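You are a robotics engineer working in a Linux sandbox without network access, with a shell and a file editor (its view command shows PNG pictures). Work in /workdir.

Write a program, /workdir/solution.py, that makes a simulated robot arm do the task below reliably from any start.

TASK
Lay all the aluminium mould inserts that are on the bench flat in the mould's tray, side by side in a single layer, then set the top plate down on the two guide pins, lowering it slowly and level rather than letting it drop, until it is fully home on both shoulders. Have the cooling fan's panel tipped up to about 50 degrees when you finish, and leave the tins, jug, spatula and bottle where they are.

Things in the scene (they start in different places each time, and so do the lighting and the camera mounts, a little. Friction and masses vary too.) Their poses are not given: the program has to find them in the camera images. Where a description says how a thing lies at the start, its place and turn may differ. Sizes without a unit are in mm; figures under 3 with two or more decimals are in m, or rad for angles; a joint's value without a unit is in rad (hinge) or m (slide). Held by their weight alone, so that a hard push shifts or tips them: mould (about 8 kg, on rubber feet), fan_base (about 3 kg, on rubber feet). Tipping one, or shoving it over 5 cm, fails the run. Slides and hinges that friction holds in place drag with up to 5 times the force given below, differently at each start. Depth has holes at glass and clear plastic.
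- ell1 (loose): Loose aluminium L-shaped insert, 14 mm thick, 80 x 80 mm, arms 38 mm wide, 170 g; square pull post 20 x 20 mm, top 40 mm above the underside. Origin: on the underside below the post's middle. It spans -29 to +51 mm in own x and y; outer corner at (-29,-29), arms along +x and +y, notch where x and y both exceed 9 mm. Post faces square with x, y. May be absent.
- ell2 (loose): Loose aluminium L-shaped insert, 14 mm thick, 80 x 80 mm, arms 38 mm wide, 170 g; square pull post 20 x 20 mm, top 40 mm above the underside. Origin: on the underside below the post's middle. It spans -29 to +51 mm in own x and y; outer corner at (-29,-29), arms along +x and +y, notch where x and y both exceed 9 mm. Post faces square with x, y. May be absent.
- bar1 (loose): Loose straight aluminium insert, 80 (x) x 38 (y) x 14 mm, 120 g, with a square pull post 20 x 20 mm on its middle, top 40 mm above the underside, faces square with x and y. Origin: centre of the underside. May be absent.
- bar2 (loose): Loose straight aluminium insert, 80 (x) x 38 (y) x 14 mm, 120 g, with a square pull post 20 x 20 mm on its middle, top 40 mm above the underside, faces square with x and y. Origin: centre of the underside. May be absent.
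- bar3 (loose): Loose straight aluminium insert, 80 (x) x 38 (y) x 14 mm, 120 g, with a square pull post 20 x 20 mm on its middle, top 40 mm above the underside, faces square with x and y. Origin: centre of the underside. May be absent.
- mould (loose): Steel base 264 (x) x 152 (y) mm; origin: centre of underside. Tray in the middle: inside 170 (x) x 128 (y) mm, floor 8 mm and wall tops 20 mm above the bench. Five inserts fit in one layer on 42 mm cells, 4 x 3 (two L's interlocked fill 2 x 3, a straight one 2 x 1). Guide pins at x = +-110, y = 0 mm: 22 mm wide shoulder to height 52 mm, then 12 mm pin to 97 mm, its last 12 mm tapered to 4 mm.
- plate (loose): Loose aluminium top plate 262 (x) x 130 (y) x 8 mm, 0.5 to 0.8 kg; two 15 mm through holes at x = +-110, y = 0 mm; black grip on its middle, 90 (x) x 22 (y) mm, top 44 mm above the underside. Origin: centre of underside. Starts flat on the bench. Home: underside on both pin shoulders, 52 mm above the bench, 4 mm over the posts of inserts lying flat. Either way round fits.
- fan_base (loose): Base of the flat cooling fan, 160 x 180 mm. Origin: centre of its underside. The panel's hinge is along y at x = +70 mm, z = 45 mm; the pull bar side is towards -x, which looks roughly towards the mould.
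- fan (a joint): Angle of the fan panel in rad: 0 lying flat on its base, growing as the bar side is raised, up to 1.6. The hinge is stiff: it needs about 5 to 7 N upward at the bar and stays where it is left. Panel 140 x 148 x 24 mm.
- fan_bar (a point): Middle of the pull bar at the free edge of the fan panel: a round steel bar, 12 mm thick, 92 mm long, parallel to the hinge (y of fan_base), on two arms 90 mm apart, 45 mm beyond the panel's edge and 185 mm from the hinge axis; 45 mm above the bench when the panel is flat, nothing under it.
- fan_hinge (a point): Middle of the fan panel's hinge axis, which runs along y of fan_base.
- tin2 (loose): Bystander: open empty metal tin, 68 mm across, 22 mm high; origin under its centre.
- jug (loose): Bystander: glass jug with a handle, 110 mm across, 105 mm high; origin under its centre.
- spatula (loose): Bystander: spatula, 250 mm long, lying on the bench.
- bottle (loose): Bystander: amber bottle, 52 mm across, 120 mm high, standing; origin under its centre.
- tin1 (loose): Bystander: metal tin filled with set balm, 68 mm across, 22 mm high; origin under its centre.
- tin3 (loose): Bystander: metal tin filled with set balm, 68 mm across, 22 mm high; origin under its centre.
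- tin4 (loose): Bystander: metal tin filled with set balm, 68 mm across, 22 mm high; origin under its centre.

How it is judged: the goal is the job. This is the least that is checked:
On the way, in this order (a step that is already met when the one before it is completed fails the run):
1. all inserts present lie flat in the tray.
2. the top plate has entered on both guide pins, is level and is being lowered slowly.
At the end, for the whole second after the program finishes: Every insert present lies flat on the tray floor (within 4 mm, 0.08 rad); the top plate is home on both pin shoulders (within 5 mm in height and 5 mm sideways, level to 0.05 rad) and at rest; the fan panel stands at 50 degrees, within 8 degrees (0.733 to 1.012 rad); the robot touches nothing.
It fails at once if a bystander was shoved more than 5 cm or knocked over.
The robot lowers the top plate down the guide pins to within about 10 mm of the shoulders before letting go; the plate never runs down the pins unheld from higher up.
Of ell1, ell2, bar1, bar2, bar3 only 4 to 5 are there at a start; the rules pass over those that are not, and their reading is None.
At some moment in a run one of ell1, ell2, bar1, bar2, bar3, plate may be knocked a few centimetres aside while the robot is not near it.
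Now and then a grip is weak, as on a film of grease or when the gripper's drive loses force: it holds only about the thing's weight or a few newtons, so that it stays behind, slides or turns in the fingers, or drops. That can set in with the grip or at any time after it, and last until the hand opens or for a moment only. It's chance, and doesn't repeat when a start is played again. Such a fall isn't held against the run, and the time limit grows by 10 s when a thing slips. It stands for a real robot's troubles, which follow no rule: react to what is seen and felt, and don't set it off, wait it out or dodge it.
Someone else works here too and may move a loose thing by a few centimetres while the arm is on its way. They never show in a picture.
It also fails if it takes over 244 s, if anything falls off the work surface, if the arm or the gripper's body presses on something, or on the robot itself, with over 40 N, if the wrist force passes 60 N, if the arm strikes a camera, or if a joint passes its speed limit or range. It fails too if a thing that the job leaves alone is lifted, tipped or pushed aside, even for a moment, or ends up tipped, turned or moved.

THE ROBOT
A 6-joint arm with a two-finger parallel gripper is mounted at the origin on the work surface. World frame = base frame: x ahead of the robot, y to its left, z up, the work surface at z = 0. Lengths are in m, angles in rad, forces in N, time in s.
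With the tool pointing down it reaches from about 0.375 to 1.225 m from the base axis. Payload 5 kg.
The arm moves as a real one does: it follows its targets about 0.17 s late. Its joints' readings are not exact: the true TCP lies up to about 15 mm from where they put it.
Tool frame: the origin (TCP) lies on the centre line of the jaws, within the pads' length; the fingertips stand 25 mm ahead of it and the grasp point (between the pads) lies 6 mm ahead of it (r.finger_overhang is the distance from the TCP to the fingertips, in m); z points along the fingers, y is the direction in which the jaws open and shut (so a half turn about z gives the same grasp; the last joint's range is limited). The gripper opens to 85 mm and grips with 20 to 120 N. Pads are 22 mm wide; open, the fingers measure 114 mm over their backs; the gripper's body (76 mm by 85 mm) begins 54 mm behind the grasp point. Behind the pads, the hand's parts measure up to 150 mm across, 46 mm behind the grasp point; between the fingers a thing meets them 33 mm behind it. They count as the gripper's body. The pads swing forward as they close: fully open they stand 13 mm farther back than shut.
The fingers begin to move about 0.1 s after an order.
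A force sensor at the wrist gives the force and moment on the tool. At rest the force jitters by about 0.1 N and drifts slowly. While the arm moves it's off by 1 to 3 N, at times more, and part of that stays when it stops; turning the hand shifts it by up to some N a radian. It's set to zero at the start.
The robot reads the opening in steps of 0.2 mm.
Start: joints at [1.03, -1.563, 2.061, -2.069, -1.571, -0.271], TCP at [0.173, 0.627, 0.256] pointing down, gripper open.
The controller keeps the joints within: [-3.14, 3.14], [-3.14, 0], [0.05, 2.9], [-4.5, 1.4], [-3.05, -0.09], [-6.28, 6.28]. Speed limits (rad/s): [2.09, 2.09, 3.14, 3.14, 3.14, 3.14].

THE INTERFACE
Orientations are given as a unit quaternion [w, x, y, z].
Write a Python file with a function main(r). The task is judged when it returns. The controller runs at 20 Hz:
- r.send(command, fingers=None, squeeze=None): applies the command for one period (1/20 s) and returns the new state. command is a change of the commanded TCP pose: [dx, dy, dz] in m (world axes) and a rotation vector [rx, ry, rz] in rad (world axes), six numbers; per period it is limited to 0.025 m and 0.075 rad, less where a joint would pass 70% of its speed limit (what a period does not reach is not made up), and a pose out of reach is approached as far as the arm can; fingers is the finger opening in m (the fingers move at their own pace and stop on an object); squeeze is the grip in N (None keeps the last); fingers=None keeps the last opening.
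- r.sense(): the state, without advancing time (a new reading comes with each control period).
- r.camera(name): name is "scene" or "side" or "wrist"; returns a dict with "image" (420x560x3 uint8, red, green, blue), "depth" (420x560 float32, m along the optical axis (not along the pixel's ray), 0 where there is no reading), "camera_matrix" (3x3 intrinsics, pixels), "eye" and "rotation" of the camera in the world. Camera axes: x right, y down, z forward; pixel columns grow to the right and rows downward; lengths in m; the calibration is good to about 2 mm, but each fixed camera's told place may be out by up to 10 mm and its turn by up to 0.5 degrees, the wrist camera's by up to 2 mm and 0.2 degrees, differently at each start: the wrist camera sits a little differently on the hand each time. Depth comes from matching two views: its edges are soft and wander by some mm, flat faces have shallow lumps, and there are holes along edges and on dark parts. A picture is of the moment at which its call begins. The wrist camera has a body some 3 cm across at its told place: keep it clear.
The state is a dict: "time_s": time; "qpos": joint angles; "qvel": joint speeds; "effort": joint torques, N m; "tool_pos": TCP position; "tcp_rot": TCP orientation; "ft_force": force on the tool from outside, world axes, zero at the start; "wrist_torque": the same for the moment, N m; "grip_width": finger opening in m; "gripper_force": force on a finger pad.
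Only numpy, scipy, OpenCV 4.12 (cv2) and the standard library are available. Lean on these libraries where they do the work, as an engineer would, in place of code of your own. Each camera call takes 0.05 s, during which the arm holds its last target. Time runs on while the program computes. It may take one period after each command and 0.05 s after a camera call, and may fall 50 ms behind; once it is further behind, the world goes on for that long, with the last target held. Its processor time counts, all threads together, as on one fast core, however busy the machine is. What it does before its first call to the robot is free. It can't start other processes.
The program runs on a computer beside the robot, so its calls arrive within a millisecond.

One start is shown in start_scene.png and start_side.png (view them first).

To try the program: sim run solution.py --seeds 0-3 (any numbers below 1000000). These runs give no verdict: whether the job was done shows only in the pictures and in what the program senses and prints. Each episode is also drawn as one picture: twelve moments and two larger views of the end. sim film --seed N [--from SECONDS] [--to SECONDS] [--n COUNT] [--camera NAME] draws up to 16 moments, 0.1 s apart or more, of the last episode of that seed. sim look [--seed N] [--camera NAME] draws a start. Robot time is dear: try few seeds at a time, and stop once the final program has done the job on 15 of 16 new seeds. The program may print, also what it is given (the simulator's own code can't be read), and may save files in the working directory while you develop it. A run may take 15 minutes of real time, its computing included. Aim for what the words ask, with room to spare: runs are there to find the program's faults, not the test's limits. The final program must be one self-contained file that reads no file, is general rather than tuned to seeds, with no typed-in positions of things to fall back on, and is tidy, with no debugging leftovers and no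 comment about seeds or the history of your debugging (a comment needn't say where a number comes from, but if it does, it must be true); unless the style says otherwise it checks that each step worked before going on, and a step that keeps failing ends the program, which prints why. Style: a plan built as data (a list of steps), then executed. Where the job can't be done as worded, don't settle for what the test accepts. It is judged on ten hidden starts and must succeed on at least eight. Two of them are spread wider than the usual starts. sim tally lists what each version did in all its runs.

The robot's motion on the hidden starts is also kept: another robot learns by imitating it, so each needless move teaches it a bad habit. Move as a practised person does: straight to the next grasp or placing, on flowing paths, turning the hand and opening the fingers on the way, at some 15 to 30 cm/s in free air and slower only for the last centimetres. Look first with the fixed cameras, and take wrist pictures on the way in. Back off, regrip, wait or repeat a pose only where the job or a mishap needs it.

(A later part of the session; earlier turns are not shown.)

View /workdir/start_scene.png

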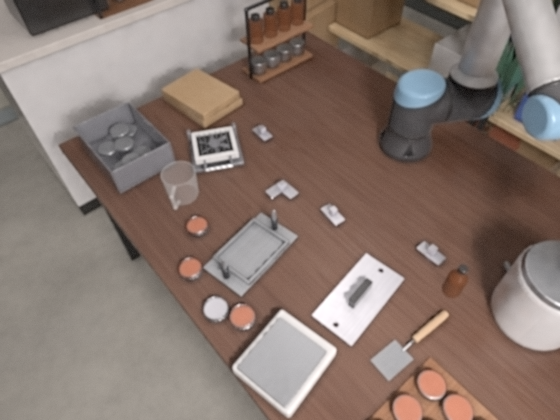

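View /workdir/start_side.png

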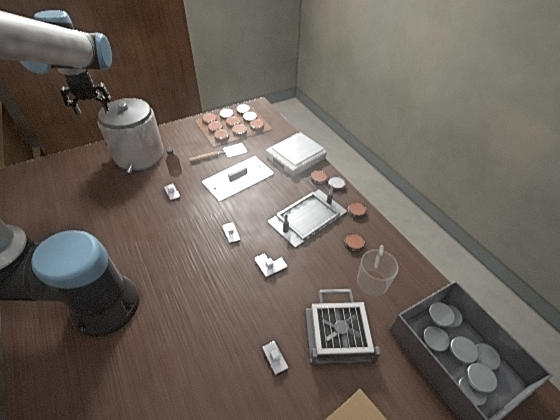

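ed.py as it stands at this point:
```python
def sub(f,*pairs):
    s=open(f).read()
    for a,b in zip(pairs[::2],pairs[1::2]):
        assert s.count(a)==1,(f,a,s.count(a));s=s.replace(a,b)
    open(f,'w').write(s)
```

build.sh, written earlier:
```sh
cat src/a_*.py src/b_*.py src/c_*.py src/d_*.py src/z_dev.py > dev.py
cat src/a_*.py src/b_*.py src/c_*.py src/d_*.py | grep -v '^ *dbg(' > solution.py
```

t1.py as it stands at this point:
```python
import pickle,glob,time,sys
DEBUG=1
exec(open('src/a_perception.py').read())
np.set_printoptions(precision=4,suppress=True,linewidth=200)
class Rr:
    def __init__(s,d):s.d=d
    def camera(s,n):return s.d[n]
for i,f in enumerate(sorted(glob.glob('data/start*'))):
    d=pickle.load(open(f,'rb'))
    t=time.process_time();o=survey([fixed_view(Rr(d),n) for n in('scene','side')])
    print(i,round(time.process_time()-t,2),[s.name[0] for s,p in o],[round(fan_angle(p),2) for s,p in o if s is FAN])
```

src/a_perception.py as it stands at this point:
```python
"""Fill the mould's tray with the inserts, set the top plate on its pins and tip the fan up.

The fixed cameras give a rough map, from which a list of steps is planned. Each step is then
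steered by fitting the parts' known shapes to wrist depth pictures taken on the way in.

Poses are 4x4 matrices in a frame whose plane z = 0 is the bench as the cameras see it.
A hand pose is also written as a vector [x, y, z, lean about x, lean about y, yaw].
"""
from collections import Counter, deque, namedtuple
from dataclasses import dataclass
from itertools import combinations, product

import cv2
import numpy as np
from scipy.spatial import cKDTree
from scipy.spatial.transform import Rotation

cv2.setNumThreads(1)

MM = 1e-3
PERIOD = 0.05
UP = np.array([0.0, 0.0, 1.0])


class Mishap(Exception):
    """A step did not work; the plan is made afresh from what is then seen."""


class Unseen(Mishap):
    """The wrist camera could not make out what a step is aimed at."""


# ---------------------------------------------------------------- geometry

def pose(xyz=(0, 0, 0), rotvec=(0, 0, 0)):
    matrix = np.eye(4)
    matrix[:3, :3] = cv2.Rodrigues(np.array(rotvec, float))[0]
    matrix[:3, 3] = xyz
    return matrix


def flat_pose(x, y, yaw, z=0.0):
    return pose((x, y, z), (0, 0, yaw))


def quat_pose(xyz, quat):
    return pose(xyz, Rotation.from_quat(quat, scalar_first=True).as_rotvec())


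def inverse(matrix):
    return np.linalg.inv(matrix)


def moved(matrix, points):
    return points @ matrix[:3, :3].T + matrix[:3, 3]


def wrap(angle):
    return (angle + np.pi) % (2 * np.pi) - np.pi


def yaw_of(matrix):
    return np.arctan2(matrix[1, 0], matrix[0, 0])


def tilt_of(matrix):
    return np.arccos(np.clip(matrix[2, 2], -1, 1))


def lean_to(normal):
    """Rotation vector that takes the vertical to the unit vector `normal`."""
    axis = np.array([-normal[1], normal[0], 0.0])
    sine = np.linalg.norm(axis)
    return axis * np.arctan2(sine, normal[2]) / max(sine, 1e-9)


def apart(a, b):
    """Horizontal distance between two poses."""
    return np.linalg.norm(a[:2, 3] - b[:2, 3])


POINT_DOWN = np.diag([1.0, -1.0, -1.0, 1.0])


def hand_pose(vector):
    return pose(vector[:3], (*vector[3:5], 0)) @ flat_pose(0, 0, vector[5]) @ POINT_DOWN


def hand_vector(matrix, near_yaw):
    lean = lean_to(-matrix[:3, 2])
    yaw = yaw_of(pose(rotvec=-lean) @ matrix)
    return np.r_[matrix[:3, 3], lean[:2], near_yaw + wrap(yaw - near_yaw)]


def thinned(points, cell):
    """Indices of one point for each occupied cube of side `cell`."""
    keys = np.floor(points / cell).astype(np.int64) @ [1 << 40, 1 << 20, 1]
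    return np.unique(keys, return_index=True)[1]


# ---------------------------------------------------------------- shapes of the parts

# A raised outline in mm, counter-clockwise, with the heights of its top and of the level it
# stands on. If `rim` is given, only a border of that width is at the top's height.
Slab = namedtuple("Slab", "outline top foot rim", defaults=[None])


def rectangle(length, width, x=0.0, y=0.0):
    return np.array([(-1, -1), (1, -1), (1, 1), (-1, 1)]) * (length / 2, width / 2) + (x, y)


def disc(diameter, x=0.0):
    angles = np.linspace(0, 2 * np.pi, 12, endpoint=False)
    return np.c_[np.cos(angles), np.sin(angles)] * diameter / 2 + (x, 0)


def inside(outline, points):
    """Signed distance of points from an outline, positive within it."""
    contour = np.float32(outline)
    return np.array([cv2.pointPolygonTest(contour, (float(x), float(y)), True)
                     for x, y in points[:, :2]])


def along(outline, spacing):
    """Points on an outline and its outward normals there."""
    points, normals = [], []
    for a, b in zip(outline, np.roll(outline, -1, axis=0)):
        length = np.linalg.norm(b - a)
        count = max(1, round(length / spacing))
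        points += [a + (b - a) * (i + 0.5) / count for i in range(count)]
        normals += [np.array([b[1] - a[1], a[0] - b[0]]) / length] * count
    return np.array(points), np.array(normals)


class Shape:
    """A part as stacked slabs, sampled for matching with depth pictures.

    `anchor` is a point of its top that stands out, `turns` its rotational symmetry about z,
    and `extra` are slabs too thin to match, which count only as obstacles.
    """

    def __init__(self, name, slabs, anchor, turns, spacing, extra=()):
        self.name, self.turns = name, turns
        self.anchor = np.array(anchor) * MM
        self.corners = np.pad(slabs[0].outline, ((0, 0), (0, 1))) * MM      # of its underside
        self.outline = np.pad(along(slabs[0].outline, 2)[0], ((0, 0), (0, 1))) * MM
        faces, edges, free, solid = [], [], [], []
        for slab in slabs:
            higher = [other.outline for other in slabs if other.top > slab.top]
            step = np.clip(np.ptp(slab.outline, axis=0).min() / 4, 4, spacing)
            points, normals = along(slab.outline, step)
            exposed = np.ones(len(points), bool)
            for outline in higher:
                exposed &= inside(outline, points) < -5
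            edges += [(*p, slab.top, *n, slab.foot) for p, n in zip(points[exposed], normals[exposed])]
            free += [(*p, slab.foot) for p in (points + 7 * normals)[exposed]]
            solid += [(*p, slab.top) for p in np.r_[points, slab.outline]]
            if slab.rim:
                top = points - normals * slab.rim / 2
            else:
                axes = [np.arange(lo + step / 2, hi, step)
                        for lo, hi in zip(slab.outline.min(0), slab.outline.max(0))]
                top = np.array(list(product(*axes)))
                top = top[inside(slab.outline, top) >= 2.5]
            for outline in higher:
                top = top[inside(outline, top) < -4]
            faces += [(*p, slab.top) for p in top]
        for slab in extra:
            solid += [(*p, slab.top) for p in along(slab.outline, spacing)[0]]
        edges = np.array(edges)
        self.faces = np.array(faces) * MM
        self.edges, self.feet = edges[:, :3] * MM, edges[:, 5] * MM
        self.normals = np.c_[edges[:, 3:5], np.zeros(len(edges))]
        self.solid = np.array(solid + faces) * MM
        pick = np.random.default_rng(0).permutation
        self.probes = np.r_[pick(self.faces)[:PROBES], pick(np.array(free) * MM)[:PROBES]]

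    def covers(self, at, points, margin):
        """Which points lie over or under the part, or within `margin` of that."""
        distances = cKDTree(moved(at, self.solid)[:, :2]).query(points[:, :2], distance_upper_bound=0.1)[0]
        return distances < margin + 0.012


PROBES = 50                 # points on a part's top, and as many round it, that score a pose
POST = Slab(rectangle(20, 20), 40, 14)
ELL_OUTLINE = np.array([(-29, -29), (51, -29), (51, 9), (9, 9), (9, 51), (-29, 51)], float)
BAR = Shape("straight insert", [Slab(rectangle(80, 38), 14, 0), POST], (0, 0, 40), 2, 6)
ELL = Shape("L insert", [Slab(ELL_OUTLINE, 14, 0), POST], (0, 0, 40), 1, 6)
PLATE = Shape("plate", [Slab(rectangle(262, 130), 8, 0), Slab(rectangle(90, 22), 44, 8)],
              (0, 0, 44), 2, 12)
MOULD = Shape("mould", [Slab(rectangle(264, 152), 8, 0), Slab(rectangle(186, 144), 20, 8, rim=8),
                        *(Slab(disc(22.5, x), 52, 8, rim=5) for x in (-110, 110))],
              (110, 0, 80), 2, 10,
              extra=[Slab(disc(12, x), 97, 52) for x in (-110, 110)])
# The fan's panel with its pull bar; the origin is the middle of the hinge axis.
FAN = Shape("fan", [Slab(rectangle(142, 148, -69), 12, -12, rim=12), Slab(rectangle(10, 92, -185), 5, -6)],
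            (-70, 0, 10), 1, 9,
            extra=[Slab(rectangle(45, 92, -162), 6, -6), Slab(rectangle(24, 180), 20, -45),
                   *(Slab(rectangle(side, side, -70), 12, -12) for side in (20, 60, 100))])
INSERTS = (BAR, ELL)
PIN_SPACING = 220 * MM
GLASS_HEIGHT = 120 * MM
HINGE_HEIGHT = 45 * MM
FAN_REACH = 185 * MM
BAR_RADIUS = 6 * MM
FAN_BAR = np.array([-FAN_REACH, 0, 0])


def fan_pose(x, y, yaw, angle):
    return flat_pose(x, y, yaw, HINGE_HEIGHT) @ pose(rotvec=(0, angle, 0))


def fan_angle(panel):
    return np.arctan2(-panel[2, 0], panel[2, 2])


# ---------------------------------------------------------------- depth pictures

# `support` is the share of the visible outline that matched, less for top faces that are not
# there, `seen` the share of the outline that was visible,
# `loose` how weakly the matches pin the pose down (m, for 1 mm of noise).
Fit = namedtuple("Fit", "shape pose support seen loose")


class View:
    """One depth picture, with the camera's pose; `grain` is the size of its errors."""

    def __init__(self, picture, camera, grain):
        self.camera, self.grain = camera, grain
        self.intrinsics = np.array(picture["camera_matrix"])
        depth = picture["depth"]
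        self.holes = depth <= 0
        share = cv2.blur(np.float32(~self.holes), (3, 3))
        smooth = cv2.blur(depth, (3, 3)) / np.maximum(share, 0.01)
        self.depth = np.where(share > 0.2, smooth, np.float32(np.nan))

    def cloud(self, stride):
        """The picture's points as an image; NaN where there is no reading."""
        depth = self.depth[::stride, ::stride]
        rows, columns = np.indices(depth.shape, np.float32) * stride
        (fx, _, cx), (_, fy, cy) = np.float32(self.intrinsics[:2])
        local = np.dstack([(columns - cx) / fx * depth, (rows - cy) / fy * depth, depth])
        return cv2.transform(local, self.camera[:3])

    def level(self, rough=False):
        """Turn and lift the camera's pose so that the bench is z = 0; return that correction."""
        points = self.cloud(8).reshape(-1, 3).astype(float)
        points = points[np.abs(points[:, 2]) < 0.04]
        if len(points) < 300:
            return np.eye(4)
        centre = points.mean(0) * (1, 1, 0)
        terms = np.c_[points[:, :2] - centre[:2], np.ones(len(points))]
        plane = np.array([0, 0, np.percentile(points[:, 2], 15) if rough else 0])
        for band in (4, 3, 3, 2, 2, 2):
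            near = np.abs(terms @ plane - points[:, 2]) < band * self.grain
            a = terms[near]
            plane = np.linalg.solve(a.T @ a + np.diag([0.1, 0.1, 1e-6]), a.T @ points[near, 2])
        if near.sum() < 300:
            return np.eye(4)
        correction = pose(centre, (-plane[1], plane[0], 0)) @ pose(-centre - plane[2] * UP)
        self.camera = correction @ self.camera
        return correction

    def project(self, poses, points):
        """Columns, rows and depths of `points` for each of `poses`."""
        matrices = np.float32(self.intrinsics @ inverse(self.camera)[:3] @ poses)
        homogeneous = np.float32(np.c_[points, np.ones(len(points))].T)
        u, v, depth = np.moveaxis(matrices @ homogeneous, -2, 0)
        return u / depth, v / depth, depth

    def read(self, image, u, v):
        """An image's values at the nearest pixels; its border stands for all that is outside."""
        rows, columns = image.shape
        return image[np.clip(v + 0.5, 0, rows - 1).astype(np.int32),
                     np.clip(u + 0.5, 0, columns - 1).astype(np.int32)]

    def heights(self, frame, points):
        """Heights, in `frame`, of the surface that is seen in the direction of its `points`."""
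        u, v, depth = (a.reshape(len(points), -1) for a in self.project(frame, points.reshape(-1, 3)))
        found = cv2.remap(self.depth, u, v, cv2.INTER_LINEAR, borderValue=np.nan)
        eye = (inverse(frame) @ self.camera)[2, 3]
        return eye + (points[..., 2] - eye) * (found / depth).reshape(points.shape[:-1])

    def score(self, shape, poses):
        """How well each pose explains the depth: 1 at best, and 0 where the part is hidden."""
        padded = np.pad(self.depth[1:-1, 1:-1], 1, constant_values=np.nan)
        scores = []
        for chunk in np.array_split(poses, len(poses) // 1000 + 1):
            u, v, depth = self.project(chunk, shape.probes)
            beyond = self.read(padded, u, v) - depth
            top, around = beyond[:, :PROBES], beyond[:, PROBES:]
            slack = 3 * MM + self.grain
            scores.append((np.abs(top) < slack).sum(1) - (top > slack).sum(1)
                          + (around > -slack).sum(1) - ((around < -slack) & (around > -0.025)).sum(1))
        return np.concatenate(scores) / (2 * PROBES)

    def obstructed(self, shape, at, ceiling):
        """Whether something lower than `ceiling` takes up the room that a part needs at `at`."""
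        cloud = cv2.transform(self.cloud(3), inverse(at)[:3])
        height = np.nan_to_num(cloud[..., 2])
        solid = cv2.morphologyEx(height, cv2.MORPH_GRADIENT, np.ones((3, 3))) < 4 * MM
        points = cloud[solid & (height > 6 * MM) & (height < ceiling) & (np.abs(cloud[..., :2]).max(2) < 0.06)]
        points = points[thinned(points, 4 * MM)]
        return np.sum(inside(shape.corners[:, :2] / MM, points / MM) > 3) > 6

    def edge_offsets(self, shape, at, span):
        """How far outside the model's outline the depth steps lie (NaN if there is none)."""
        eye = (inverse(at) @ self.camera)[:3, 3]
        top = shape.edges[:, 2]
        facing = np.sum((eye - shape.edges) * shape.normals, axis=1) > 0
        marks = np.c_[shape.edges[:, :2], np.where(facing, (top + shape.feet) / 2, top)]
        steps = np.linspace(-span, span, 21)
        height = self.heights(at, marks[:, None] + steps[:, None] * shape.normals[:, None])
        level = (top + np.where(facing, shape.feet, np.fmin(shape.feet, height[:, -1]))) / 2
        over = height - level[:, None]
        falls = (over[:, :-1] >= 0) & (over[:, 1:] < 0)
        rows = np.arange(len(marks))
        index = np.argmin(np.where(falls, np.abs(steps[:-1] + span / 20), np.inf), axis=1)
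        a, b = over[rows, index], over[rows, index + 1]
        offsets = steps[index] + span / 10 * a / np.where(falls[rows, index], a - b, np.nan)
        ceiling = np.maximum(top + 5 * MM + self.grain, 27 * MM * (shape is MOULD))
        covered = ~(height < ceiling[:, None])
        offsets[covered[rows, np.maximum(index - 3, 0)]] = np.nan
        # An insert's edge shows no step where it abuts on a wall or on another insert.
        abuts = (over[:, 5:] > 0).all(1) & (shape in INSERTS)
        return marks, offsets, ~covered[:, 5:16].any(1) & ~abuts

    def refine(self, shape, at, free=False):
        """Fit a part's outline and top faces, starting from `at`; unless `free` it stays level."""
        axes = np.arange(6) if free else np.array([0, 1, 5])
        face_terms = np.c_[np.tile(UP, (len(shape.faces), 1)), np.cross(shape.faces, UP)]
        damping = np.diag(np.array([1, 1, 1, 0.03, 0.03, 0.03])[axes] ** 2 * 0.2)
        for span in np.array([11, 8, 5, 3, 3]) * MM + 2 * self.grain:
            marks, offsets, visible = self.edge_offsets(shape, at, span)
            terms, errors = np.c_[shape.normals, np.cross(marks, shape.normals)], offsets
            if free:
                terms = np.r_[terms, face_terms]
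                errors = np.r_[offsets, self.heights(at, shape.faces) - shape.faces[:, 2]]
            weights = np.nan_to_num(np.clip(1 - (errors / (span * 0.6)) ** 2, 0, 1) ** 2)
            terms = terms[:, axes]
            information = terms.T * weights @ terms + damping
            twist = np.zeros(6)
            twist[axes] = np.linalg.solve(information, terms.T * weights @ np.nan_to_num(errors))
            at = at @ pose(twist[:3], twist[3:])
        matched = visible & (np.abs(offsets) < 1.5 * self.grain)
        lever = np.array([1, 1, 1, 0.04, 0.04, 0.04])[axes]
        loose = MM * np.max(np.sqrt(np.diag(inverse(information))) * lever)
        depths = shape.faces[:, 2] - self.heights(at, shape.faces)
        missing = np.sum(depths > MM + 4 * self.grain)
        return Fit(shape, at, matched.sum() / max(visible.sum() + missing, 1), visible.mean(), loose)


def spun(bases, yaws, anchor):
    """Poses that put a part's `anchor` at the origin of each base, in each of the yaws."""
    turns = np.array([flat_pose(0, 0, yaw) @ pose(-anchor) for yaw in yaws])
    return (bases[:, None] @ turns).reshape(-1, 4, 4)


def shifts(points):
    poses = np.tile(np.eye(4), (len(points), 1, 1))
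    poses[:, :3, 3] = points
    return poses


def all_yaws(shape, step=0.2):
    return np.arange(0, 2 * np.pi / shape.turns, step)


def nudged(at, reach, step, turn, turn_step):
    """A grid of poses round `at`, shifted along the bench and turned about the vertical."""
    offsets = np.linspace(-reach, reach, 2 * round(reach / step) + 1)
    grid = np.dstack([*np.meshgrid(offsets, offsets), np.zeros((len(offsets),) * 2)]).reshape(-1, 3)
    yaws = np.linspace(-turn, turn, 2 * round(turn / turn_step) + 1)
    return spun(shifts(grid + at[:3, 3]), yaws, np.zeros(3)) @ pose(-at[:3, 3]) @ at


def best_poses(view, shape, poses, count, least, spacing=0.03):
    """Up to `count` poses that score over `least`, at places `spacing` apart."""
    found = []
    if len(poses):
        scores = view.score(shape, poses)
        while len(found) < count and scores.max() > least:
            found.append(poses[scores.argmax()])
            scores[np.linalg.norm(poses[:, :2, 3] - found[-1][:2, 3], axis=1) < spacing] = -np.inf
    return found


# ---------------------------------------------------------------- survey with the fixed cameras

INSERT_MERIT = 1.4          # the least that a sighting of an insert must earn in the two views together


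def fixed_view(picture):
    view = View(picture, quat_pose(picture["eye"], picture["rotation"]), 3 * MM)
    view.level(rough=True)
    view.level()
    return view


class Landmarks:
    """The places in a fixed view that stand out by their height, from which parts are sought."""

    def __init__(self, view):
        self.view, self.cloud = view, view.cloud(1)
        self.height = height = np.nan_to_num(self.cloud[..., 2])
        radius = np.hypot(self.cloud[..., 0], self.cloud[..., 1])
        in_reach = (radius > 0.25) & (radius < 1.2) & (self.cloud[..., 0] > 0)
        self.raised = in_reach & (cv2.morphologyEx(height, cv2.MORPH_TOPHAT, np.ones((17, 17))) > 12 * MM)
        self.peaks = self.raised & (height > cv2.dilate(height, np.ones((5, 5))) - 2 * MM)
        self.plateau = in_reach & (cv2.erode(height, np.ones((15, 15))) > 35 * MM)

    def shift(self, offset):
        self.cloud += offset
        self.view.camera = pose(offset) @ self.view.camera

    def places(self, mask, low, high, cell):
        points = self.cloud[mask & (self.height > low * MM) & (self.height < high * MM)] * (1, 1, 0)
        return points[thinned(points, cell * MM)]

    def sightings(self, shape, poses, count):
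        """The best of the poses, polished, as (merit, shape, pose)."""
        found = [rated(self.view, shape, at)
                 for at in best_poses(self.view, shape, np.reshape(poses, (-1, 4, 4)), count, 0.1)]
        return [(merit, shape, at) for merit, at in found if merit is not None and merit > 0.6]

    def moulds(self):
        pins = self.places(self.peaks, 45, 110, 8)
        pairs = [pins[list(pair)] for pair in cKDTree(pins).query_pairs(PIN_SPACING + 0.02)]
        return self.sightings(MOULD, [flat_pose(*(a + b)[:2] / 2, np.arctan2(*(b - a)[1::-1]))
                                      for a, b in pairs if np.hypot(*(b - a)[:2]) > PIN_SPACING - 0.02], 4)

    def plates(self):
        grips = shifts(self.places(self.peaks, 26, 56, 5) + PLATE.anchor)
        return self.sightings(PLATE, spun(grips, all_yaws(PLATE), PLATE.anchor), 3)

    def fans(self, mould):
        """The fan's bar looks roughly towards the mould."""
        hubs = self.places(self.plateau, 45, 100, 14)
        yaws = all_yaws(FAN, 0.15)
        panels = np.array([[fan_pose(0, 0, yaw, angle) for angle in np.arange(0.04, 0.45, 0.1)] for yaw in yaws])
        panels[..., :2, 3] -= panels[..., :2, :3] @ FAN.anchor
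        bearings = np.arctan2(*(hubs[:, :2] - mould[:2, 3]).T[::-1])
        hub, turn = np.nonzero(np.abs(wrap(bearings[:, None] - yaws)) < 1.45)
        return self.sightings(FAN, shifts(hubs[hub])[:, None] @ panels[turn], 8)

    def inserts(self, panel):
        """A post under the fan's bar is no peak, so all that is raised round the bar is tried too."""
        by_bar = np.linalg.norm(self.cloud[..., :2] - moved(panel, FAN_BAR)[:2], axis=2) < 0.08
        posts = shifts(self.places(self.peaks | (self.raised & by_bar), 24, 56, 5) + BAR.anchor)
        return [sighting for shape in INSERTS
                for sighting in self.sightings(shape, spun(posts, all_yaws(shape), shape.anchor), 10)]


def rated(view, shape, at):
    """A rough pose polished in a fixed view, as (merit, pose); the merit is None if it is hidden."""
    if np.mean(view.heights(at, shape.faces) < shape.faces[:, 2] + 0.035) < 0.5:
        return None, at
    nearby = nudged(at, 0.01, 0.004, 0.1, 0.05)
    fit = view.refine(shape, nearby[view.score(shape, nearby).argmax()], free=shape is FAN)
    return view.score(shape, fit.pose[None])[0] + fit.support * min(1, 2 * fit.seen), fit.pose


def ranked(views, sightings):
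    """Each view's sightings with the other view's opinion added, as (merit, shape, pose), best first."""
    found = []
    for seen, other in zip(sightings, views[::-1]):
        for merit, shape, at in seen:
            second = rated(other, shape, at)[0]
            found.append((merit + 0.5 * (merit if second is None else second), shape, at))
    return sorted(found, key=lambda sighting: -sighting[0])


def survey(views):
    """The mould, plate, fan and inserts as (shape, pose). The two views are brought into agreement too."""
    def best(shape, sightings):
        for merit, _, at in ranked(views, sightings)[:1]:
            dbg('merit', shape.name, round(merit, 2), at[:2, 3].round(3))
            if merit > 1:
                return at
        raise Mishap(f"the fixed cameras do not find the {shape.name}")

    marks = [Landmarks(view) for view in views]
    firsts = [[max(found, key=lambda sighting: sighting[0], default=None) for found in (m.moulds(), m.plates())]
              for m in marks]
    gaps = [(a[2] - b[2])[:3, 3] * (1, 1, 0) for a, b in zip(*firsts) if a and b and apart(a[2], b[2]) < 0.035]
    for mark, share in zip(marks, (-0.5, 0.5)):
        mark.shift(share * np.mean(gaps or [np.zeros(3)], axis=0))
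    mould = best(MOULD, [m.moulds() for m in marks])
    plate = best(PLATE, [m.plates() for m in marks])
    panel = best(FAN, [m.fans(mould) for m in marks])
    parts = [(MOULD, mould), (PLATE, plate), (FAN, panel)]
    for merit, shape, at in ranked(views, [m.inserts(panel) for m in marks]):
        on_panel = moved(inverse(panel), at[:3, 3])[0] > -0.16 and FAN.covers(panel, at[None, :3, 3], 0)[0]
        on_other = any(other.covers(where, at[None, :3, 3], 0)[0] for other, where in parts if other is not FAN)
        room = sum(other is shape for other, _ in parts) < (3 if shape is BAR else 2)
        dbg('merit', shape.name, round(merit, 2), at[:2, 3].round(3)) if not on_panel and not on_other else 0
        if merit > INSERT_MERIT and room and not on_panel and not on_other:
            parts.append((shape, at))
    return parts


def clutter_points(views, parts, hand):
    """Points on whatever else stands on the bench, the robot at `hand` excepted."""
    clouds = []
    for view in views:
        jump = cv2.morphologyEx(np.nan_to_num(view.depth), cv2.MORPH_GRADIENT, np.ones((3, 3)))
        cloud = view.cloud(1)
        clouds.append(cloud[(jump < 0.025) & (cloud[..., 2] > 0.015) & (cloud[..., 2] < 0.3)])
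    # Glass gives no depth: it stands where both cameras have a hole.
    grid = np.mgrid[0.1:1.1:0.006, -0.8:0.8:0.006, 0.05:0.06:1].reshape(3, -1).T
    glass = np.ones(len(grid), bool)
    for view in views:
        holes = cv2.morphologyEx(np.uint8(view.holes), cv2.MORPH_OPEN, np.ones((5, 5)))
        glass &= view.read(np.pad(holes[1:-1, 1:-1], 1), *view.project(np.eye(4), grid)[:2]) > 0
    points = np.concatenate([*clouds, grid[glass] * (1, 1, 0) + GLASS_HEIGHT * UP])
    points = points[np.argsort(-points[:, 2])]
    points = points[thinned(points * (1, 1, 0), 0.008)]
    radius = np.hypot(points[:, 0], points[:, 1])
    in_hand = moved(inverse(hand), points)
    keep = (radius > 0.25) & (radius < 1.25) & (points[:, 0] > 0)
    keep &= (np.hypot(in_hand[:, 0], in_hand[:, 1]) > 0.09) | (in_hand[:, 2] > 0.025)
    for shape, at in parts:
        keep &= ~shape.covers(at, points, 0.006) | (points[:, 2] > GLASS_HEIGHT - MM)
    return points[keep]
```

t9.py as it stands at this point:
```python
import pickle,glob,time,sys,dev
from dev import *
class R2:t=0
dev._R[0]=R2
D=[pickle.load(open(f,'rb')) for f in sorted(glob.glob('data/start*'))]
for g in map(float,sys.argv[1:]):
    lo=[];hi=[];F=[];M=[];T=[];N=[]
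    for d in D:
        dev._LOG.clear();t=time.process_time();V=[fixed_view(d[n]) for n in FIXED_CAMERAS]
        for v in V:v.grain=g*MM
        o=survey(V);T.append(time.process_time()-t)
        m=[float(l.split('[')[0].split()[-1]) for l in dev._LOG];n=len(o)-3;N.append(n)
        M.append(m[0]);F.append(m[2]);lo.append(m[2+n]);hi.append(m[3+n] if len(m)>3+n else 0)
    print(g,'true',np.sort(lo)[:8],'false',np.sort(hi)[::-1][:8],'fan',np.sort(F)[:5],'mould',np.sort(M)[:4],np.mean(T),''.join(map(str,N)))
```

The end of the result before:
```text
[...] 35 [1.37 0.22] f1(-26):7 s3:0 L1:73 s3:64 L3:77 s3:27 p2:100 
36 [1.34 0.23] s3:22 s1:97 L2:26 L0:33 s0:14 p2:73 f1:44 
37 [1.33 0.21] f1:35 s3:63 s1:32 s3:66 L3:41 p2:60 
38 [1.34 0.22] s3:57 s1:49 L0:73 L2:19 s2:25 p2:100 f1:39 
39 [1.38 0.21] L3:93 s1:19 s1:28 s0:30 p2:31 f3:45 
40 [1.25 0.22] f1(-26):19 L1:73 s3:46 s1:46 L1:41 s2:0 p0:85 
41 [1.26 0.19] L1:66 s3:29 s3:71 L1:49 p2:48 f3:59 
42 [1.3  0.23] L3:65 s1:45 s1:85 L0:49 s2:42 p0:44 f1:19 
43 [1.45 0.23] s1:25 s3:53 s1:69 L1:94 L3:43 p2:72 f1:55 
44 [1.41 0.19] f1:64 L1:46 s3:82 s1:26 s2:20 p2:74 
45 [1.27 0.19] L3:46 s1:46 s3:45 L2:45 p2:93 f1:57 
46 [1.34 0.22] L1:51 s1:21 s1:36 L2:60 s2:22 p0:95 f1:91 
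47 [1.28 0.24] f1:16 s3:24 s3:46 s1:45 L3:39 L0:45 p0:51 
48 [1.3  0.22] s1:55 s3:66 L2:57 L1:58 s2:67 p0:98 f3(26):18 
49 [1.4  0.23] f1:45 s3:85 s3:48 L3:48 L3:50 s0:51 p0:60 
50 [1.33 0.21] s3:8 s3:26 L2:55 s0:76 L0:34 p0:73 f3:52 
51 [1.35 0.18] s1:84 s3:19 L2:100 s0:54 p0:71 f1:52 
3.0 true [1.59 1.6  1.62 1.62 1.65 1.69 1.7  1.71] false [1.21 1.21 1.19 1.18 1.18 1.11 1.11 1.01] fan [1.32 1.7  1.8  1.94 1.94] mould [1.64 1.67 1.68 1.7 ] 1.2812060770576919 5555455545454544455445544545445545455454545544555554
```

```bash
cd /workdir; python3 - <<'E'
from ed import sub
sub('src/a_perception.py',"self.plateau, 45, 100, 14)","self.plateau, 45, 100, 11)","np.arange(0.04, 0.45, 0.1)","np.arange(0.02, 0.42, 0.075)")
E
sh build.sh; OMP_NUM_THREADS=1 python3 t9.py 3; cat > t10.py <<'E'
import pickle,glob,dev,cProfile,pstats
from dev import *
class R2:t=0
dev._R[0]=R2
D=[pickle.load(open(f,'rb')) for f in sorted(glob.glob('data/start*'))]
A=[]
for d in D:
    o=survey([fixed_view(d[n]) for n in FIXED_CAMERAS]);m,f=o[0][1],o[2][1]
    A.append((fan_angle(f),wrap(np.arctan2(*(f-m)[1::-1,3])-yaw_of(f)),f[2,3]*1e3,f[2,1]))
A=np.array(A);print(np.round([A.min(0),A.max(0)],3))
p=cProfile.Profile();p.runcall(survey,[fixed_view(d[n]) for n in FIXED_CAMERAS]);pstats.Stats(p).sort_stats('cumtime').print_stats(14)
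E
OMP_NUM_THREADS=1 python3 t10.py | cut -c1-130
```

```text
3.0 true [1.59 1.6  1.62 1.62 1.65 1.69 1.7  1.71] false [1.21 1.21 1.19 1.18 1.11 1.11 1.01 1.01] fan [1.77 1.91 1.97 1.98 1.99] mould [1.64 1.67 1.68 1.7 ] 1.4599483060000003 5555455545454544455445544545445545455454545544555554
[[-0.025 -0.99  43.316 -0.032]
 [ 0.183  0.636 45.744  0.017]]
         533601 function calls (533583 primitive calls) in 1.661 seconds

   Ordered by: cumulative time
   List reduced from 261 to 14 due to restriction <14>

   ncalls  tottime  percall  cumtime  percall filename:lineno(function)
        1    0.008    0.008    1.661    1.661 /workdir/dev.py:473(survey)
        4    0.800    0.200    1.083    0.271 /workdir/dev.py:426(moulds)
       14    0.000    0.000    0.511    0.036 /workdir/dev.py:420(sightings)
      119    0.002    0.000    0.370    0.003 /workdir/dev.py:454(rated)
      112    0.018    0.000    0.263    0.002 /workdir/dev.py:328(refine)
      238    0.025    0.000    0.261    0.001 /workdir/dev.py:284(score)
       14    0.010    0.001    0.226    0.016 /workdir/dev.py:377(best_poses)
    23566    0.037    0.000    0.215    0.000 /workdir/dev.py:35(pose)
    21668    0.006    0.000    0.204    0.000 /workdir/dev.py:42(flat_pose)
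        2    0.004    0.002    0.201    0.101 /workdir/dev.py:446(inserts)
        2    0.006    0.003    0.185    0.093 /workdir/dev.py:436(fans)
     1290    0.088    0.000    0.146    0.000 /workdir/dev.py:264(project)
      560    0.053    0.000    0.144    0.000 /workdir/dev.py:306(edge_offsets)
    23566    0.124    0.000    0.124    0.000 {Rodrigues}
```

```bash
cd /workdir && cat build.sh && wc -l src/*.py && cat src/a_perception.py
```

```bash
cd /workdir && cat src/b_motion.py src/c_plan.py
```

```bash
cd /workdir && cat src/d_steps.py; cat src/z_dev.py src/y_drop.py
```

```text
cat src/a_*.py src/b_*.py src/c_*.py src/d_*.py src/z_dev.py > dev.py
cat src/a_*.py src/b_*.py src/c_*.py src/d_*.py | grep -v '^ *dbg(' > solution.py
  524 src/a_perception.py
  193 src/b_motion.py
  393 src/c_plan.py
  432 src/d_steps.py
   13 src/y_drop.py
   32 src/z_dev.py
 1587 total
"""Fill the mould's tray with the inserts, set the top plate on its pins and tip the fan up.

The fixed cameras give a rough map, from which a list of steps is planned. Each step is then
steered by fitting the parts' known shapes to wrist depth pictures taken on the way in.

Poses are 4x4 matrices in a frame whose plane z = 0 is the bench as the cameras see it.
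A hand pose is also written as a vector [x, y, z, lean about x, lean about y, yaw].
"""
from collections import Counter, deque, namedtuple
from dataclasses import dataclass
from itertools import combinations, product

import cv2
import numpy as np
from scipy.spatial import cKDTree
from scipy.spatial.transform import Rotation

cv2.setNumThreads(1)

MM = 1e-3
PERIOD = 0.05
UP = np.array([0.0, 0.0, 1.0])


class Mishap(Exception):
    """A step did not work; the plan is made afresh from what is then seen."""


class Unseen(Mishap):
    """The wrist camera could not make out what a step is aimed at."""


# ---------------------------------------------------------------- geometry

def pose(xyz=(0, 0, 0), rotvec=(0, 0, 0)):
    matrix = np.eye(4)
    matrix[:3, :3] = cv2.Rodrigues(np.array(rotvec, float))[0]
    matrix[:3, 3] = xyz
    return matrix


def flat_pose(x, y, yaw, z=0.0):
    return pose((x, y, z), (0, 0, yaw))


def quat_pose(xyz, quat):
    return pose(xyz, Rotation.from_quat(quat, scalar_first=True).as_rotvec())


def inverse(matrix):
    return np.linalg.inv(matrix)


def moved(matrix, points):
    return points @ matrix[:3, :3].T + matrix[:3, 3]


def wrap(angle):
    return (angle + np.pi) % (2 * np.pi) - np.pi


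def yaw_of(matrix):
    return np.arctan2(matrix[1, 0], matrix[0, 0])


def tilt_of(matrix):
    return np.arccos(np.clip(matrix[2, 2], -1, 1))


def lean_to(normal):
    """Rotation vector that takes the vertical to the unit vector `normal`."""
    axis = np.array([-normal[1], normal[0], 0.0])
    sine = np.linalg.norm(axis)
    return axis * np.arctan2(sine, normal[2]) / max(sine, 1e-9)


def apart(a, b):
    """Horizontal distance between two poses."""
    return np.linalg.norm(a[:2, 3] - b[:2, 3])


POINT_DOWN = np.diag([1.0, -1.0, -1.0, 1.0])


def hand_pose(vector):
    return pose(vector[:3], (*vector[3:5], 0)) @ flat_pose(0, 0, vector[5]) @ POINT_DOWN


def hand_vector(matrix, near_yaw):
    lean = lean_to(-matrix[:3, 2])
    yaw = yaw_of(pose(rotvec=-lean) @ matrix)
    return np.r_[matrix[:3, 3], lean[:2], near_yaw + wrap(yaw - near_yaw)]


def thinned(points, cell):
    """Indices of one point for each occupied cube of side `cell`."""
    keys = np.floor(points / cell).astype(np.int64) @ [1 << 40, 1 << 20, 1]
    return np.unique(keys, return_index=True)[1]


# ---------------------------------------------------------------- shapes of the parts

# A raised outline in mm, counter-clockwise, with the heights of its top and of the level it
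# stands on. If `rim` is given, only a border of that width is at the top's height.
Slab = namedtuple("Slab", "outline top foot rim", defaults=[None])


def rectangle(length, width, x=0.0, y=0.0):
    return np.array([(-1, -1), (1, -1), (1, 1), (-1, 1)]) * (length / 2, width / 2) + (x, y)


def disc(diameter, x=0.0):
    angles = np.linspace(0, 2 * np.pi, 12, endpoint=False)
    return np.c_[np.cos(angles), np.sin(angles)] * diameter / 2 + (x, 0)


def inside(outline, points):
    """Signed distance of points from an outline, positive within it."""
    contour = np.float32(outline)
    return np.array([cv2.pointPolygonTest(contour, (float(x), float(y)), True)
                     for x, y in points[:, :2]])


def along(outline, spacing):
    """Points on an outline and its outward normals there."""
    points, normals = [], []
    for a, b in zip(outline, np.roll(outline, -1, axis=0)):
        length = np.linalg.norm(b - a)
        count = max(1, round(length / spacing))
        points += [a + (b - a) * (i + 0.5) / count for i in range(count)]
        normals += [np.array([b[1] - a[1], a[0] - b[0]]) / length] * count
    return np.array(points), np.array(normals)


class Shape:
    """A part as stacked slabs, sampled for matching with depth pictures.

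    `anchor` is a point of its top that stands out, `turns` its rotational symmetry about z,
    and `extra` are slabs too thin to match, which count only as obstacles.
    """

    def __init__(self, name, slabs, anchor, turns, spacing, extra=()):
        self.name, self.turns = name, turns
        self.anchor = np.array(anchor) * MM
        self.corners = np.pad(slabs[0].outline, ((0, 0), (0, 1))) * MM      # of its underside
        self.outline = np.pad(along(slabs[0].outline, 2)[0], ((0, 0), (0, 1))) * MM
        faces, edges, free, solid = [], [], [], []
        for slab in slabs:
            higher = [other.outline for other in slabs if other.top > slab.top]
            step = np.clip(np.ptp(slab.outline, axis=0).min() / 4, 4, spacing)
            points, normals = along(slab.outline, step)
            exposed = np.ones(len(points), bool)
            for outline in higher:
                exposed &= inside(outline, points) < -5
            edges += [(*p, slab.top, *n, slab.foot) for p, n in zip(points[exposed], normals[exposed])]
            free += [(*p, slab.foot) for p in (points + 7 * normals)[exposed]]
            solid += [(*p, slab.top) for p in np.r_[points, slab.outline]]
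            if slab.rim:
                top = points - normals * slab.rim / 2
            else:
                axes = [np.arange(lo + step / 2, hi, step)
                        for lo, hi in zip(slab.outline.min(0), slab.outline.max(0))]
                top = np.array(list(product(*axes)))
                top = top[inside(slab.outline, top) >= 2.5]
            for outline in higher:
                top = top[inside(outline, top) < -4]
            faces += [(*p, slab.top) for p in top]
        for slab in extra:
            solid += [(*p, slab.top) for p in along(slab.outline, spacing)[0]]
        edges = np.array(edges)
        self.faces = np.array(faces) * MM
        self.edges, self.feet = edges[:, :3] * MM, edges[:, 5] * MM
        self.normals = np.c_[edges[:, 3:5], np.zeros(len(edges))]
        self.solid = np.array(solid + faces) * MM
        pick = np.random.default_rng(0).permutation
        self.probes = np.r_[pick(self.faces)[:PROBES], pick(np.array(free) * MM)[:PROBES]]

    def covers(self, at, points, margin):
        """Which points lie over or under the part, or within `margin` of that."""
        distances = cKDTree(moved(at, self.solid)[:, :2]).query(points[:, :2], distance_upper_bound=0.1)[0]
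        return distances < margin + 0.012


PROBES = 50                 # points on a part's top, and as many round it, that score a pose
POST = Slab(rectangle(20, 20), 40, 14)
ELL_OUTLINE = np.array([(-29, -29), (51, -29), (51, 9), (9, 9), (9, 51), (-29, 51)], float)
BAR = Shape("straight insert", [Slab(rectangle(80, 38), 14, 0), POST], (0, 0, 40), 2, 6)
ELL = Shape("L insert", [Slab(ELL_OUTLINE, 14, 0), POST], (0, 0, 40), 1, 6)
PLATE = Shape("plate", [Slab(rectangle(262, 130), 8, 0), Slab(rectangle(90, 22), 44, 8)],
              (0, 0, 44), 2, 12)
MOULD = Shape("mould", [Slab(rectangle(264, 152), 8, 0), Slab(rectangle(186, 144), 20, 8, rim=8),
                        *(Slab(disc(22.5, x), 52, 8, rim=5) for x in (-110, 110))],
              (110, 0, 80), 2, 10,
              extra=[Slab(disc(12, x), 97, 52) for x in (-110, 110)])
# The fan's panel with its pull bar; the origin is the middle of the hinge axis.
FAN = Shape("fan", [Slab(rectangle(142, 148, -69), 12, -12, rim=12), Slab(rectangle(10, 92, -185), 5, -6)],
            (-70, 0, 10), 1, 9,
            extra=[Slab(rectangle(45, 92, -162), 6, -6), Slab(rectangle(24, 180), 20, -45),
                   *(Slab(rectangle(side, side, -70), 12, -12) for side in (20, 60, 100))])
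INSERTS = (BAR, ELL)
PIN_SPACING = 220 * MM
GLASS_HEIGHT = 120 * MM
HINGE_HEIGHT = 45 * MM
FAN_REACH = 185 * MM
BAR_RADIUS = 6 * MM
FAN_BAR = np.array([-FAN_REACH, 0, 0])


def fan_pose(x, y, yaw, angle):
    return flat_pose(x, y, yaw, HINGE_HEIGHT) @ pose(rotvec=(0, angle, 0))


def fan_angle(panel):
    return np.arctan2(-panel[2, 0], panel[2, 2])


# ---------------------------------------------------------------- depth pictures

# `support` is the share of the visible outline that matched, less for top faces that are not
# there, `seen` the share of the outline that was visible,
# `loose` how weakly the matches pin the pose down (m, for 1 mm of noise).
Fit = namedtuple("Fit", "shape pose support seen loose")


class View:
    """One depth picture, with the camera's pose; `grain` is the size of its errors."""

    def __init__(self, picture, camera, grain):
        self.camera, self.grain = camera, grain
        self.intrinsics = np.array(picture["camera_matrix"])
        depth = picture["depth"]
        self.holes = depth <= 0
        share = cv2.blur(np.float32(~self.holes), (3, 3))
        smooth = cv2.blur(depth, (3, 3)) / np.maximum(share, 0.01)
        self.depth = np.where(share > 0.2, smooth, np.float32(np.nan))

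    def cloud(self, stride):
        """The picture's points as an image; NaN where there is no reading."""
        depth = self.depth[::stride, ::stride]
        rows, columns = np.indices(depth.shape, np.float32) * stride
        (fx, _, cx), (_, fy, cy) = np.float32(self.intrinsics[:2])
        local = np.dstack([(columns - cx) / fx * depth, (rows - cy) / fy * depth, depth])
        return cv2.transform(local, self.camera[:3])

    def level(self, rough=False):
        """Turn and lift the camera's pose so that the bench is z = 0; return that correction."""
        points = self.cloud(8).reshape(-1, 3).astype(float)
        points = points[np.abs(points[:, 2]) < 0.04]
        if len(points) < 300:
            return np.eye(4)
        centre = points.mean(0) * (1, 1, 0)
        terms = np.c_[points[:, :2] - centre[:2], np.ones(len(points))]
        plane = np.array([0, 0, np.percentile(points[:, 2], 15) if rough else 0])
        for band in (4, 3, 3, 2, 2, 2):
            near = np.abs(terms @ plane - points[:, 2]) < band * self.grain
            a = terms[near]
            plane = np.linalg.solve(a.T @ a + np.diag([0.1, 0.1, 1e-6]), a.T @ points[near, 2])
        if near.sum() < 300:
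            return np.eye(4)
        correction = pose(centre, (-plane[1], plane[0], 0)) @ pose(-centre - plane[2] * UP)
        self.camera = correction @ self.camera
        return correction

    def project(self, poses, points):
        """Columns, rows and depths of `points` for each of `poses`."""
        matrices = np.float32(self.intrinsics @ inverse(self.camera)[:3] @ poses)
        homogeneous = np.float32(np.c_[points, np.ones(len(points))].T)
        u, v, depth = np.moveaxis(matrices @ homogeneous, -2, 0)
        return u / depth, v / depth, depth

    def read(self, image, u, v):
        """An image's values at the nearest pixels; its border stands for all that is outside."""
        rows, columns = image.shape
        return image[np.clip(v + 0.5, 0, rows - 1).astype(np.int32),
                     np.clip(u + 0.5, 0, columns - 1).astype(np.int32)]

    def heights(self, frame, points):
        """Heights, in `frame`, of the surface that is seen in the direction of its `points`."""
        u, v, depth = (a.reshape(len(points), -1) for a in self.project(frame, points.reshape(-1, 3)))
        found = cv2.remap(self.depth, u, v, cv2.INTER_LINEAR, borderValue=np.nan)
        eye = (inverse(frame) @ self.camera)[2, 3]
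        return eye + (points[..., 2] - eye) * (found / depth).reshape(points.shape[:-1])

    def score(self, shape, poses):
        """How well each pose explains the depth: 1 at best, and 0 where the part is hidden."""
        padded = np.pad(self.depth[1:-1, 1:-1], 1, constant_values=np.nan)
        scores = []
        for chunk in np.array_split(poses, len(poses) // 1000 + 1):
            u, v, depth = self.project(chunk, shape.probes)
            beyond = self.read(padded, u, v) - depth
            top, around = beyond[:, :PROBES], beyond[:, PROBES:]
            slack = 3 * MM + self.grain
            scores.append((np.abs(top) < slack).sum(1) - (top > slack).sum(1)
                          + (around > -slack).sum(1) - ((around < -slack) & (around > -0.025)).sum(1))
        return np.concatenate(scores) / (2 * PROBES)

    def obstructed(self, shape, at, ceiling):
        """Whether something lower than `ceiling` takes up the room that a part needs at `at`."""
        cloud = cv2.transform(self.cloud(3), inverse(at)[:3])
        height = np.nan_to_num(cloud[..., 2])
        solid = cv2.morphologyEx(height, cv2.MORPH_GRADIENT, np.ones((3, 3))) < 4 * MM
        points = cloud[solid & (height > 6 * MM) & (height < ceiling) & (np.abs(cloud[..., :2]).max(2) < 0.06)]
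        points = points[thinned(points, 4 * MM)]
        return np.sum(inside(shape.corners[:, :2] / MM, points / MM) > 3) > 6

    def edge_offsets(self, shape, at, span):
        """How far outside the model's outline the depth steps lie (NaN if there is none)."""
        eye = (inverse(at) @ self.camera)[:3, 3]
        top = shape.edges[:, 2]
        facing = np.sum((eye - shape.edges) * shape.normals, axis=1) > 0
        marks = np.c_[shape.edges[:, :2], np.where(facing, (top + shape.feet) / 2, top)]
        steps = np.linspace(-span, span, 21)
        height = self.heights(at, marks[:, None] + steps[:, None] * shape.normals[:, None])
        level = (top + np.where(facing, shape.feet, np.fmin(shape.feet, height[:, -1]))) / 2
        over = height - level[:, None]
        falls = (over[:, :-1] >= 0) & (over[:, 1:] < 0)
        rows = np.arange(len(marks))
        index = np.argmin(np.where(falls, np.abs(steps[:-1] + span / 20), np.inf), axis=1)
        a, b = over[rows, index], over[rows, index + 1]
        offsets = steps[index] + span / 10 * a / np.where(falls[rows, index], a - b, np.nan)
        ceiling = np.maximum(top + 5 * MM + self.grain, 27 * MM * (shape is MOULD))
        covered = ~(height < ceiling[:, None])
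        offsets[covered[rows, np.maximum(index - 3, 0)]] = np.nan
        # An insert's edge shows no step where it abuts on a wall or on another insert.
        abuts = (over[:, 5:] > 0).all(1) & (shape in INSERTS)
        return marks, offsets, ~covered[:, 5:16].any(1) & ~abuts

    def refine(self, shape, at, free=False):
        """Fit a part's outline and top faces, starting from `at`; unless `free` it stays level."""
        axes = np.arange(6) if free else np.array([0, 1, 5])
        face_terms = np.c_[np.tile(UP, (len(shape.faces), 1)), np.cross(shape.faces, UP)]
        damping = np.diag(np.array([1, 1, 1, 0.03, 0.03, 0.03])[axes] ** 2 * 0.2)
        for span in np.array([11, 8, 5, 3, 3]) * MM + 2 * self.grain:
            marks, offsets, visible = self.edge_offsets(shape, at, span)
            terms, errors = np.c_[shape.normals, np.cross(marks, shape.normals)], offsets
            if free:
                terms = np.r_[terms, face_terms]
                errors = np.r_[offsets, self.heights(at, shape.faces) - shape.faces[:, 2]]
            weights = np.nan_to_num(np.clip(1 - (errors / (span * 0.6)) ** 2, 0, 1) ** 2)
            terms = terms[:, axes]
            information = terms.T * weights @ terms + damping
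            twist = np.zeros(6)
            twist[axes] = np.linalg.solve(information, terms.T * weights @ np.nan_to_num(errors))
            at = at @ pose(twist[:3], twist[3:])
        matched = visible & (np.abs(offsets) < 1.5 * self.grain)
        lever = np.array([1, 1, 1, 0.04, 0.04, 0.04])[axes]
        loose = MM * np.max(np.sqrt(np.diag(inverse(information))) * lever)
        depths = shape.faces[:, 2] - self.heights(at, shape.faces)
        missing = np.sum(depths > MM + 4 * self.grain)
        return Fit(shape, at, matched.sum() / max(visible.sum() + missing, 1), visible.mean(), loose)


def spun(bases, yaws, anchor):
    """Poses that put a part's `anchor` at the origin of each base, in each of the yaws."""
    turns = np.array([flat_pose(0, 0, yaw) @ pose(-anchor) for yaw in yaws])
    return (bases[:, None] @ turns).reshape(-1, 4, 4)


def shifts(points):
    poses = np.tile(np.eye(4), (len(points), 1, 1))
    poses[:, :3, 3] = points
    return poses


def all_yaws(shape, step=0.2):
    return np.arange(0, 2 * np.pi / shape.turns, step)


def nudged(at, reach, step, turn, turn_step):
    """A grid of poses round `at`, shifted along the bench and turned about the vertical."""
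    offsets = np.linspace(-reach, reach, 2 * round(reach / step) + 1)
    grid = np.dstack([*np.meshgrid(offsets, offsets), np.zeros((len(offsets),) * 2)]).reshape(-1, 3)
    yaws = np.linspace(-turn, turn, 2 * round(turn / turn_step) + 1)
    return spun(shifts(grid + at[:3, 3]), yaws, np.zeros(3)) @ pose(-at[:3, 3]) @ at


def best_poses(view, shape, poses, count, least, spacing=0.03):
    """Up to `count` poses that score over `least`, at places `spacing` apart."""
    found = []
    if len(poses):
        scores = view.score(shape, poses)
        while len(found) < count and scores.max() > least:
            found.append(poses[scores.argmax()])
            scores[np.linalg.norm(poses[:, :2, 3] - found[-1][:2, 3], axis=1) < spacing] = -np.inf
    return found


# ---------------------------------------------------------------- survey with the fixed cameras

INSERT_MERIT = 1.4          # the least that a sighting of an insert must earn in the two views together


def fixed_view(picture):
    view = View(picture, quat_pose(picture["eye"], picture["rotation"]), 3 * MM)
    view.level(rough=True)
    view.level()
    return view


class Landmarks:
    """The places in a fixed view that stand out by their height, from which parts are sought."""

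    def __init__(self, view):
        self.view, self.cloud = view, view.cloud(1)
        self.height = height = np.nan_to_num(self.cloud[..., 2])
        radius = np.hypot(self.cloud[..., 0], self.cloud[..., 1])
        in_reach = (radius > 0.25) & (radius < 1.2) & (self.cloud[..., 0] > 0)
        self.raised = in_reach & (cv2.morphologyEx(height, cv2.MORPH_TOPHAT, np.ones((17, 17))) > 12 * MM)
        self.peaks = self.raised & (height > cv2.dilate(height, np.ones((5, 5))) - 2 * MM)
        self.plateau = in_reach & (cv2.erode(height, np.ones((15, 15))) > 35 * MM)

    def shift(self, offset):
        self.cloud += offset
        self.view.camera = pose(offset) @ self.view.camera

    def places(self, mask, low, high, cell):
        points = self.cloud[mask & (self.height > low * MM) & (self.height < high * MM)] * (1, 1, 0)
        return points[thinned(points, cell * MM)]

    def sightings(self, shape, poses, count):
        """The best of the poses, polished, as (merit, shape, pose)."""
        found = [rated(self.view, shape, at)
                 for at in best_poses(self.view, shape, np.reshape(poses, (-1, 4, 4)), count, 0.1)]
        return [(merit, shape, at) for merit, at in found if merit is not None and merit > 0.6]

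    def moulds(self):
        pins = self.places(self.peaks, 45, 110, 8)
        pairs = [pins[list(pair)] for pair in cKDTree(pins).query_pairs(PIN_SPACING + 0.02)]
        return self.sightings(MOULD, [flat_pose(*(a + b)[:2] / 2, np.arctan2(*(b - a)[1::-1]))
                                      for a, b in pairs if np.hypot(*(b - a)[:2]) > PIN_SPACING - 0.02], 4)

    def plates(self):
        grips = shifts(self.places(self.peaks, 26, 56, 5) + PLATE.anchor)
        return self.sightings(PLATE, spun(grips, all_yaws(PLATE), PLATE.anchor), 3)

    def fans(self, mould):
        """The fan's bar looks roughly towards the mould."""
        hubs = self.places(self.plateau, 45, 100, 11)
        yaws = all_yaws(FAN, 0.15)
        panels = np.array([[fan_pose(0, 0, yaw, angle) for angle in np.arange(0.02, 0.42, 0.075)] for yaw in yaws])
        panels[..., :2, 3] -= panels[..., :2, :3] @ FAN.anchor
        bearings = np.arctan2(*(hubs[:, :2] - mould[:2, 3]).T[::-1])
        hub, turn = np.nonzero(np.abs(wrap(bearings[:, None] - yaws)) < 1.45)
        return self.sightings(FAN, shifts(hubs[hub])[:, None] @ panels[turn], 8)

    def inserts(self, panel):
        """A post under the fan's bar is no peak, so all that is raised round the bar is tried too."""
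        by_bar = np.linalg.norm(self.cloud[..., :2] - moved(panel, FAN_BAR)[:2], axis=2) < 0.08
        posts = shifts(self.places(self.peaks | (self.raised & by_bar), 24, 56, 5) + BAR.anchor)
        return [sighting for shape in INSERTS
                for sighting in self.sightings(shape, spun(posts, all_yaws(shape), shape.anchor), 10)]


def rated(view, shape, at):
    """A rough pose polished in a fixed view, as (merit, pose); the merit is None if it is hidden."""
    if np.mean(view.heights(at, shape.faces) < shape.faces[:, 2] + 0.035) < 0.5:
        return None, at
    nearby = nudged(at, 0.01, 0.004, 0.1, 0.05)
    fit = view.refine(shape, nearby[view.score(shape, nearby).argmax()], free=shape is FAN)
    return view.score(shape, fit.pose[None])[0] + fit.support * min(1, 2 * fit.seen), fit.pose


def ranked(views, sightings):
    """Each view's sightings with the other view's opinion added, as (merit, shape, pose), best first."""
    found = []
    for seen, other in zip(sightings, views[::-1]):
        for merit, shape, at in seen:
            second = rated(other, shape, at)[0]
            found.append((merit + 0.5 * (merit if second is None else second), shape, at))
    return sorted(found, key=lambda sighting: -sighting[0])


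def survey(views):
    """The mould, plate, fan and inserts as (shape, pose). The two views are brought into agreement too."""
    def best(shape, sightings):
        for merit, _, at in ranked(views, sightings)[:1]:
            dbg('merit', shape.name, round(merit, 2), at[:2, 3].round(3))
            if merit > 1:
                return at
        raise Mishap(f"the fixed cameras do not find the {shape.name}")

    marks = [Landmarks(view) for view in views]
    firsts = [[max(found, key=lambda sighting: sighting[0], default=None) for found in (m.moulds(), m.plates())]
              for m in marks]
    gaps = [(a[2] - b[2])[:3, 3] * (1, 1, 0) for a, b in zip(*firsts) if a and b and apart(a[2], b[2]) < 0.035]
    for mark, share in zip(marks, (-0.5, 0.5)):
        mark.shift(share * np.mean(gaps or [np.zeros(3)], axis=0))
    mould = best(MOULD, [m.moulds() for m in marks])
    plate = best(PLATE, [m.plates() for m in marks])
    panel = best(FAN, [m.fans(mould) for m in marks])
    parts = [(MOULD, mould), (PLATE, plate), (FAN, panel)]
    for merit, shape, at in ranked(views, [m.inserts(panel) for m in marks]):
        on_panel = moved(inverse(panel), at[:3, 3])[0] > -0.16 and FAN.covers(panel, at[None, :3, 3], 0)[0]
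        on_other = any(other.covers(where, at[None, :3, 3], 0)[0] for other, where in parts if other is not FAN)
        room = sum(other is shape for other, _ in parts) < (3 if shape is BAR else 2)
        dbg('merit', shape.name, round(merit, 2), at[:2, 3].round(3)) if not on_panel and not on_other else 0
        if merit > INSERT_MERIT and room and not on_panel and not on_other:
            parts.append((shape, at))
    return parts


def clutter_points(views, parts, hand):
    """Points on whatever else stands on the bench, the robot at `hand` excepted."""
    clouds = []
    for view in views:
        jump = cv2.morphologyEx(np.nan_to_num(view.depth), cv2.MORPH_GRADIENT, np.ones((3, 3)))
        cloud = view.cloud(1)
        clouds.append(cloud[(jump < 0.025) & (cloud[..., 2] > 0.015) & (cloud[..., 2] < 0.3)])
    # Glass gives no depth: it stands where both cameras have a hole.
    grid = np.mgrid[0.1:1.1:0.006, -0.8:0.8:0.006, 0.05:0.06:1].reshape(3, -1).T
    glass = np.ones(len(grid), bool)
    for view in views:
        holes = cv2.morphologyEx(np.uint8(view.holes), cv2.MORPH_OPEN, np.ones((5, 5)))
        glass &= view.read(np.pad(holes[1:-1, 1:-1], 1), *view.project(np.eye(4), grid)[:2]) > 0
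    points = np.concatenate([*clouds, grid[glass] * (1, 1, 0) + GLASS_HEIGHT * UP])
    points = points[np.argsort(-points[:, 2])]
    points = points[thinned(points * (1, 1, 0), 0.008)]
    radius = np.hypot(points[:, 0], points[:, 1])
    in_hand = moved(inverse(hand), points)
    keep = (radius > 0.25) & (radius < 1.25) & (points[:, 0] > 0)
    keep &= (np.hypot(in_hand[:, 0], in_hand[:, 1]) > 0.09) | (in_hand[:, 2] > 0.025)
    for shape, at in parts:
        keep &= ~shape.covers(at, points, 0.006) | (points[:, 2] > GLASS_HEIGHT - MM)
    return points[keep]
```

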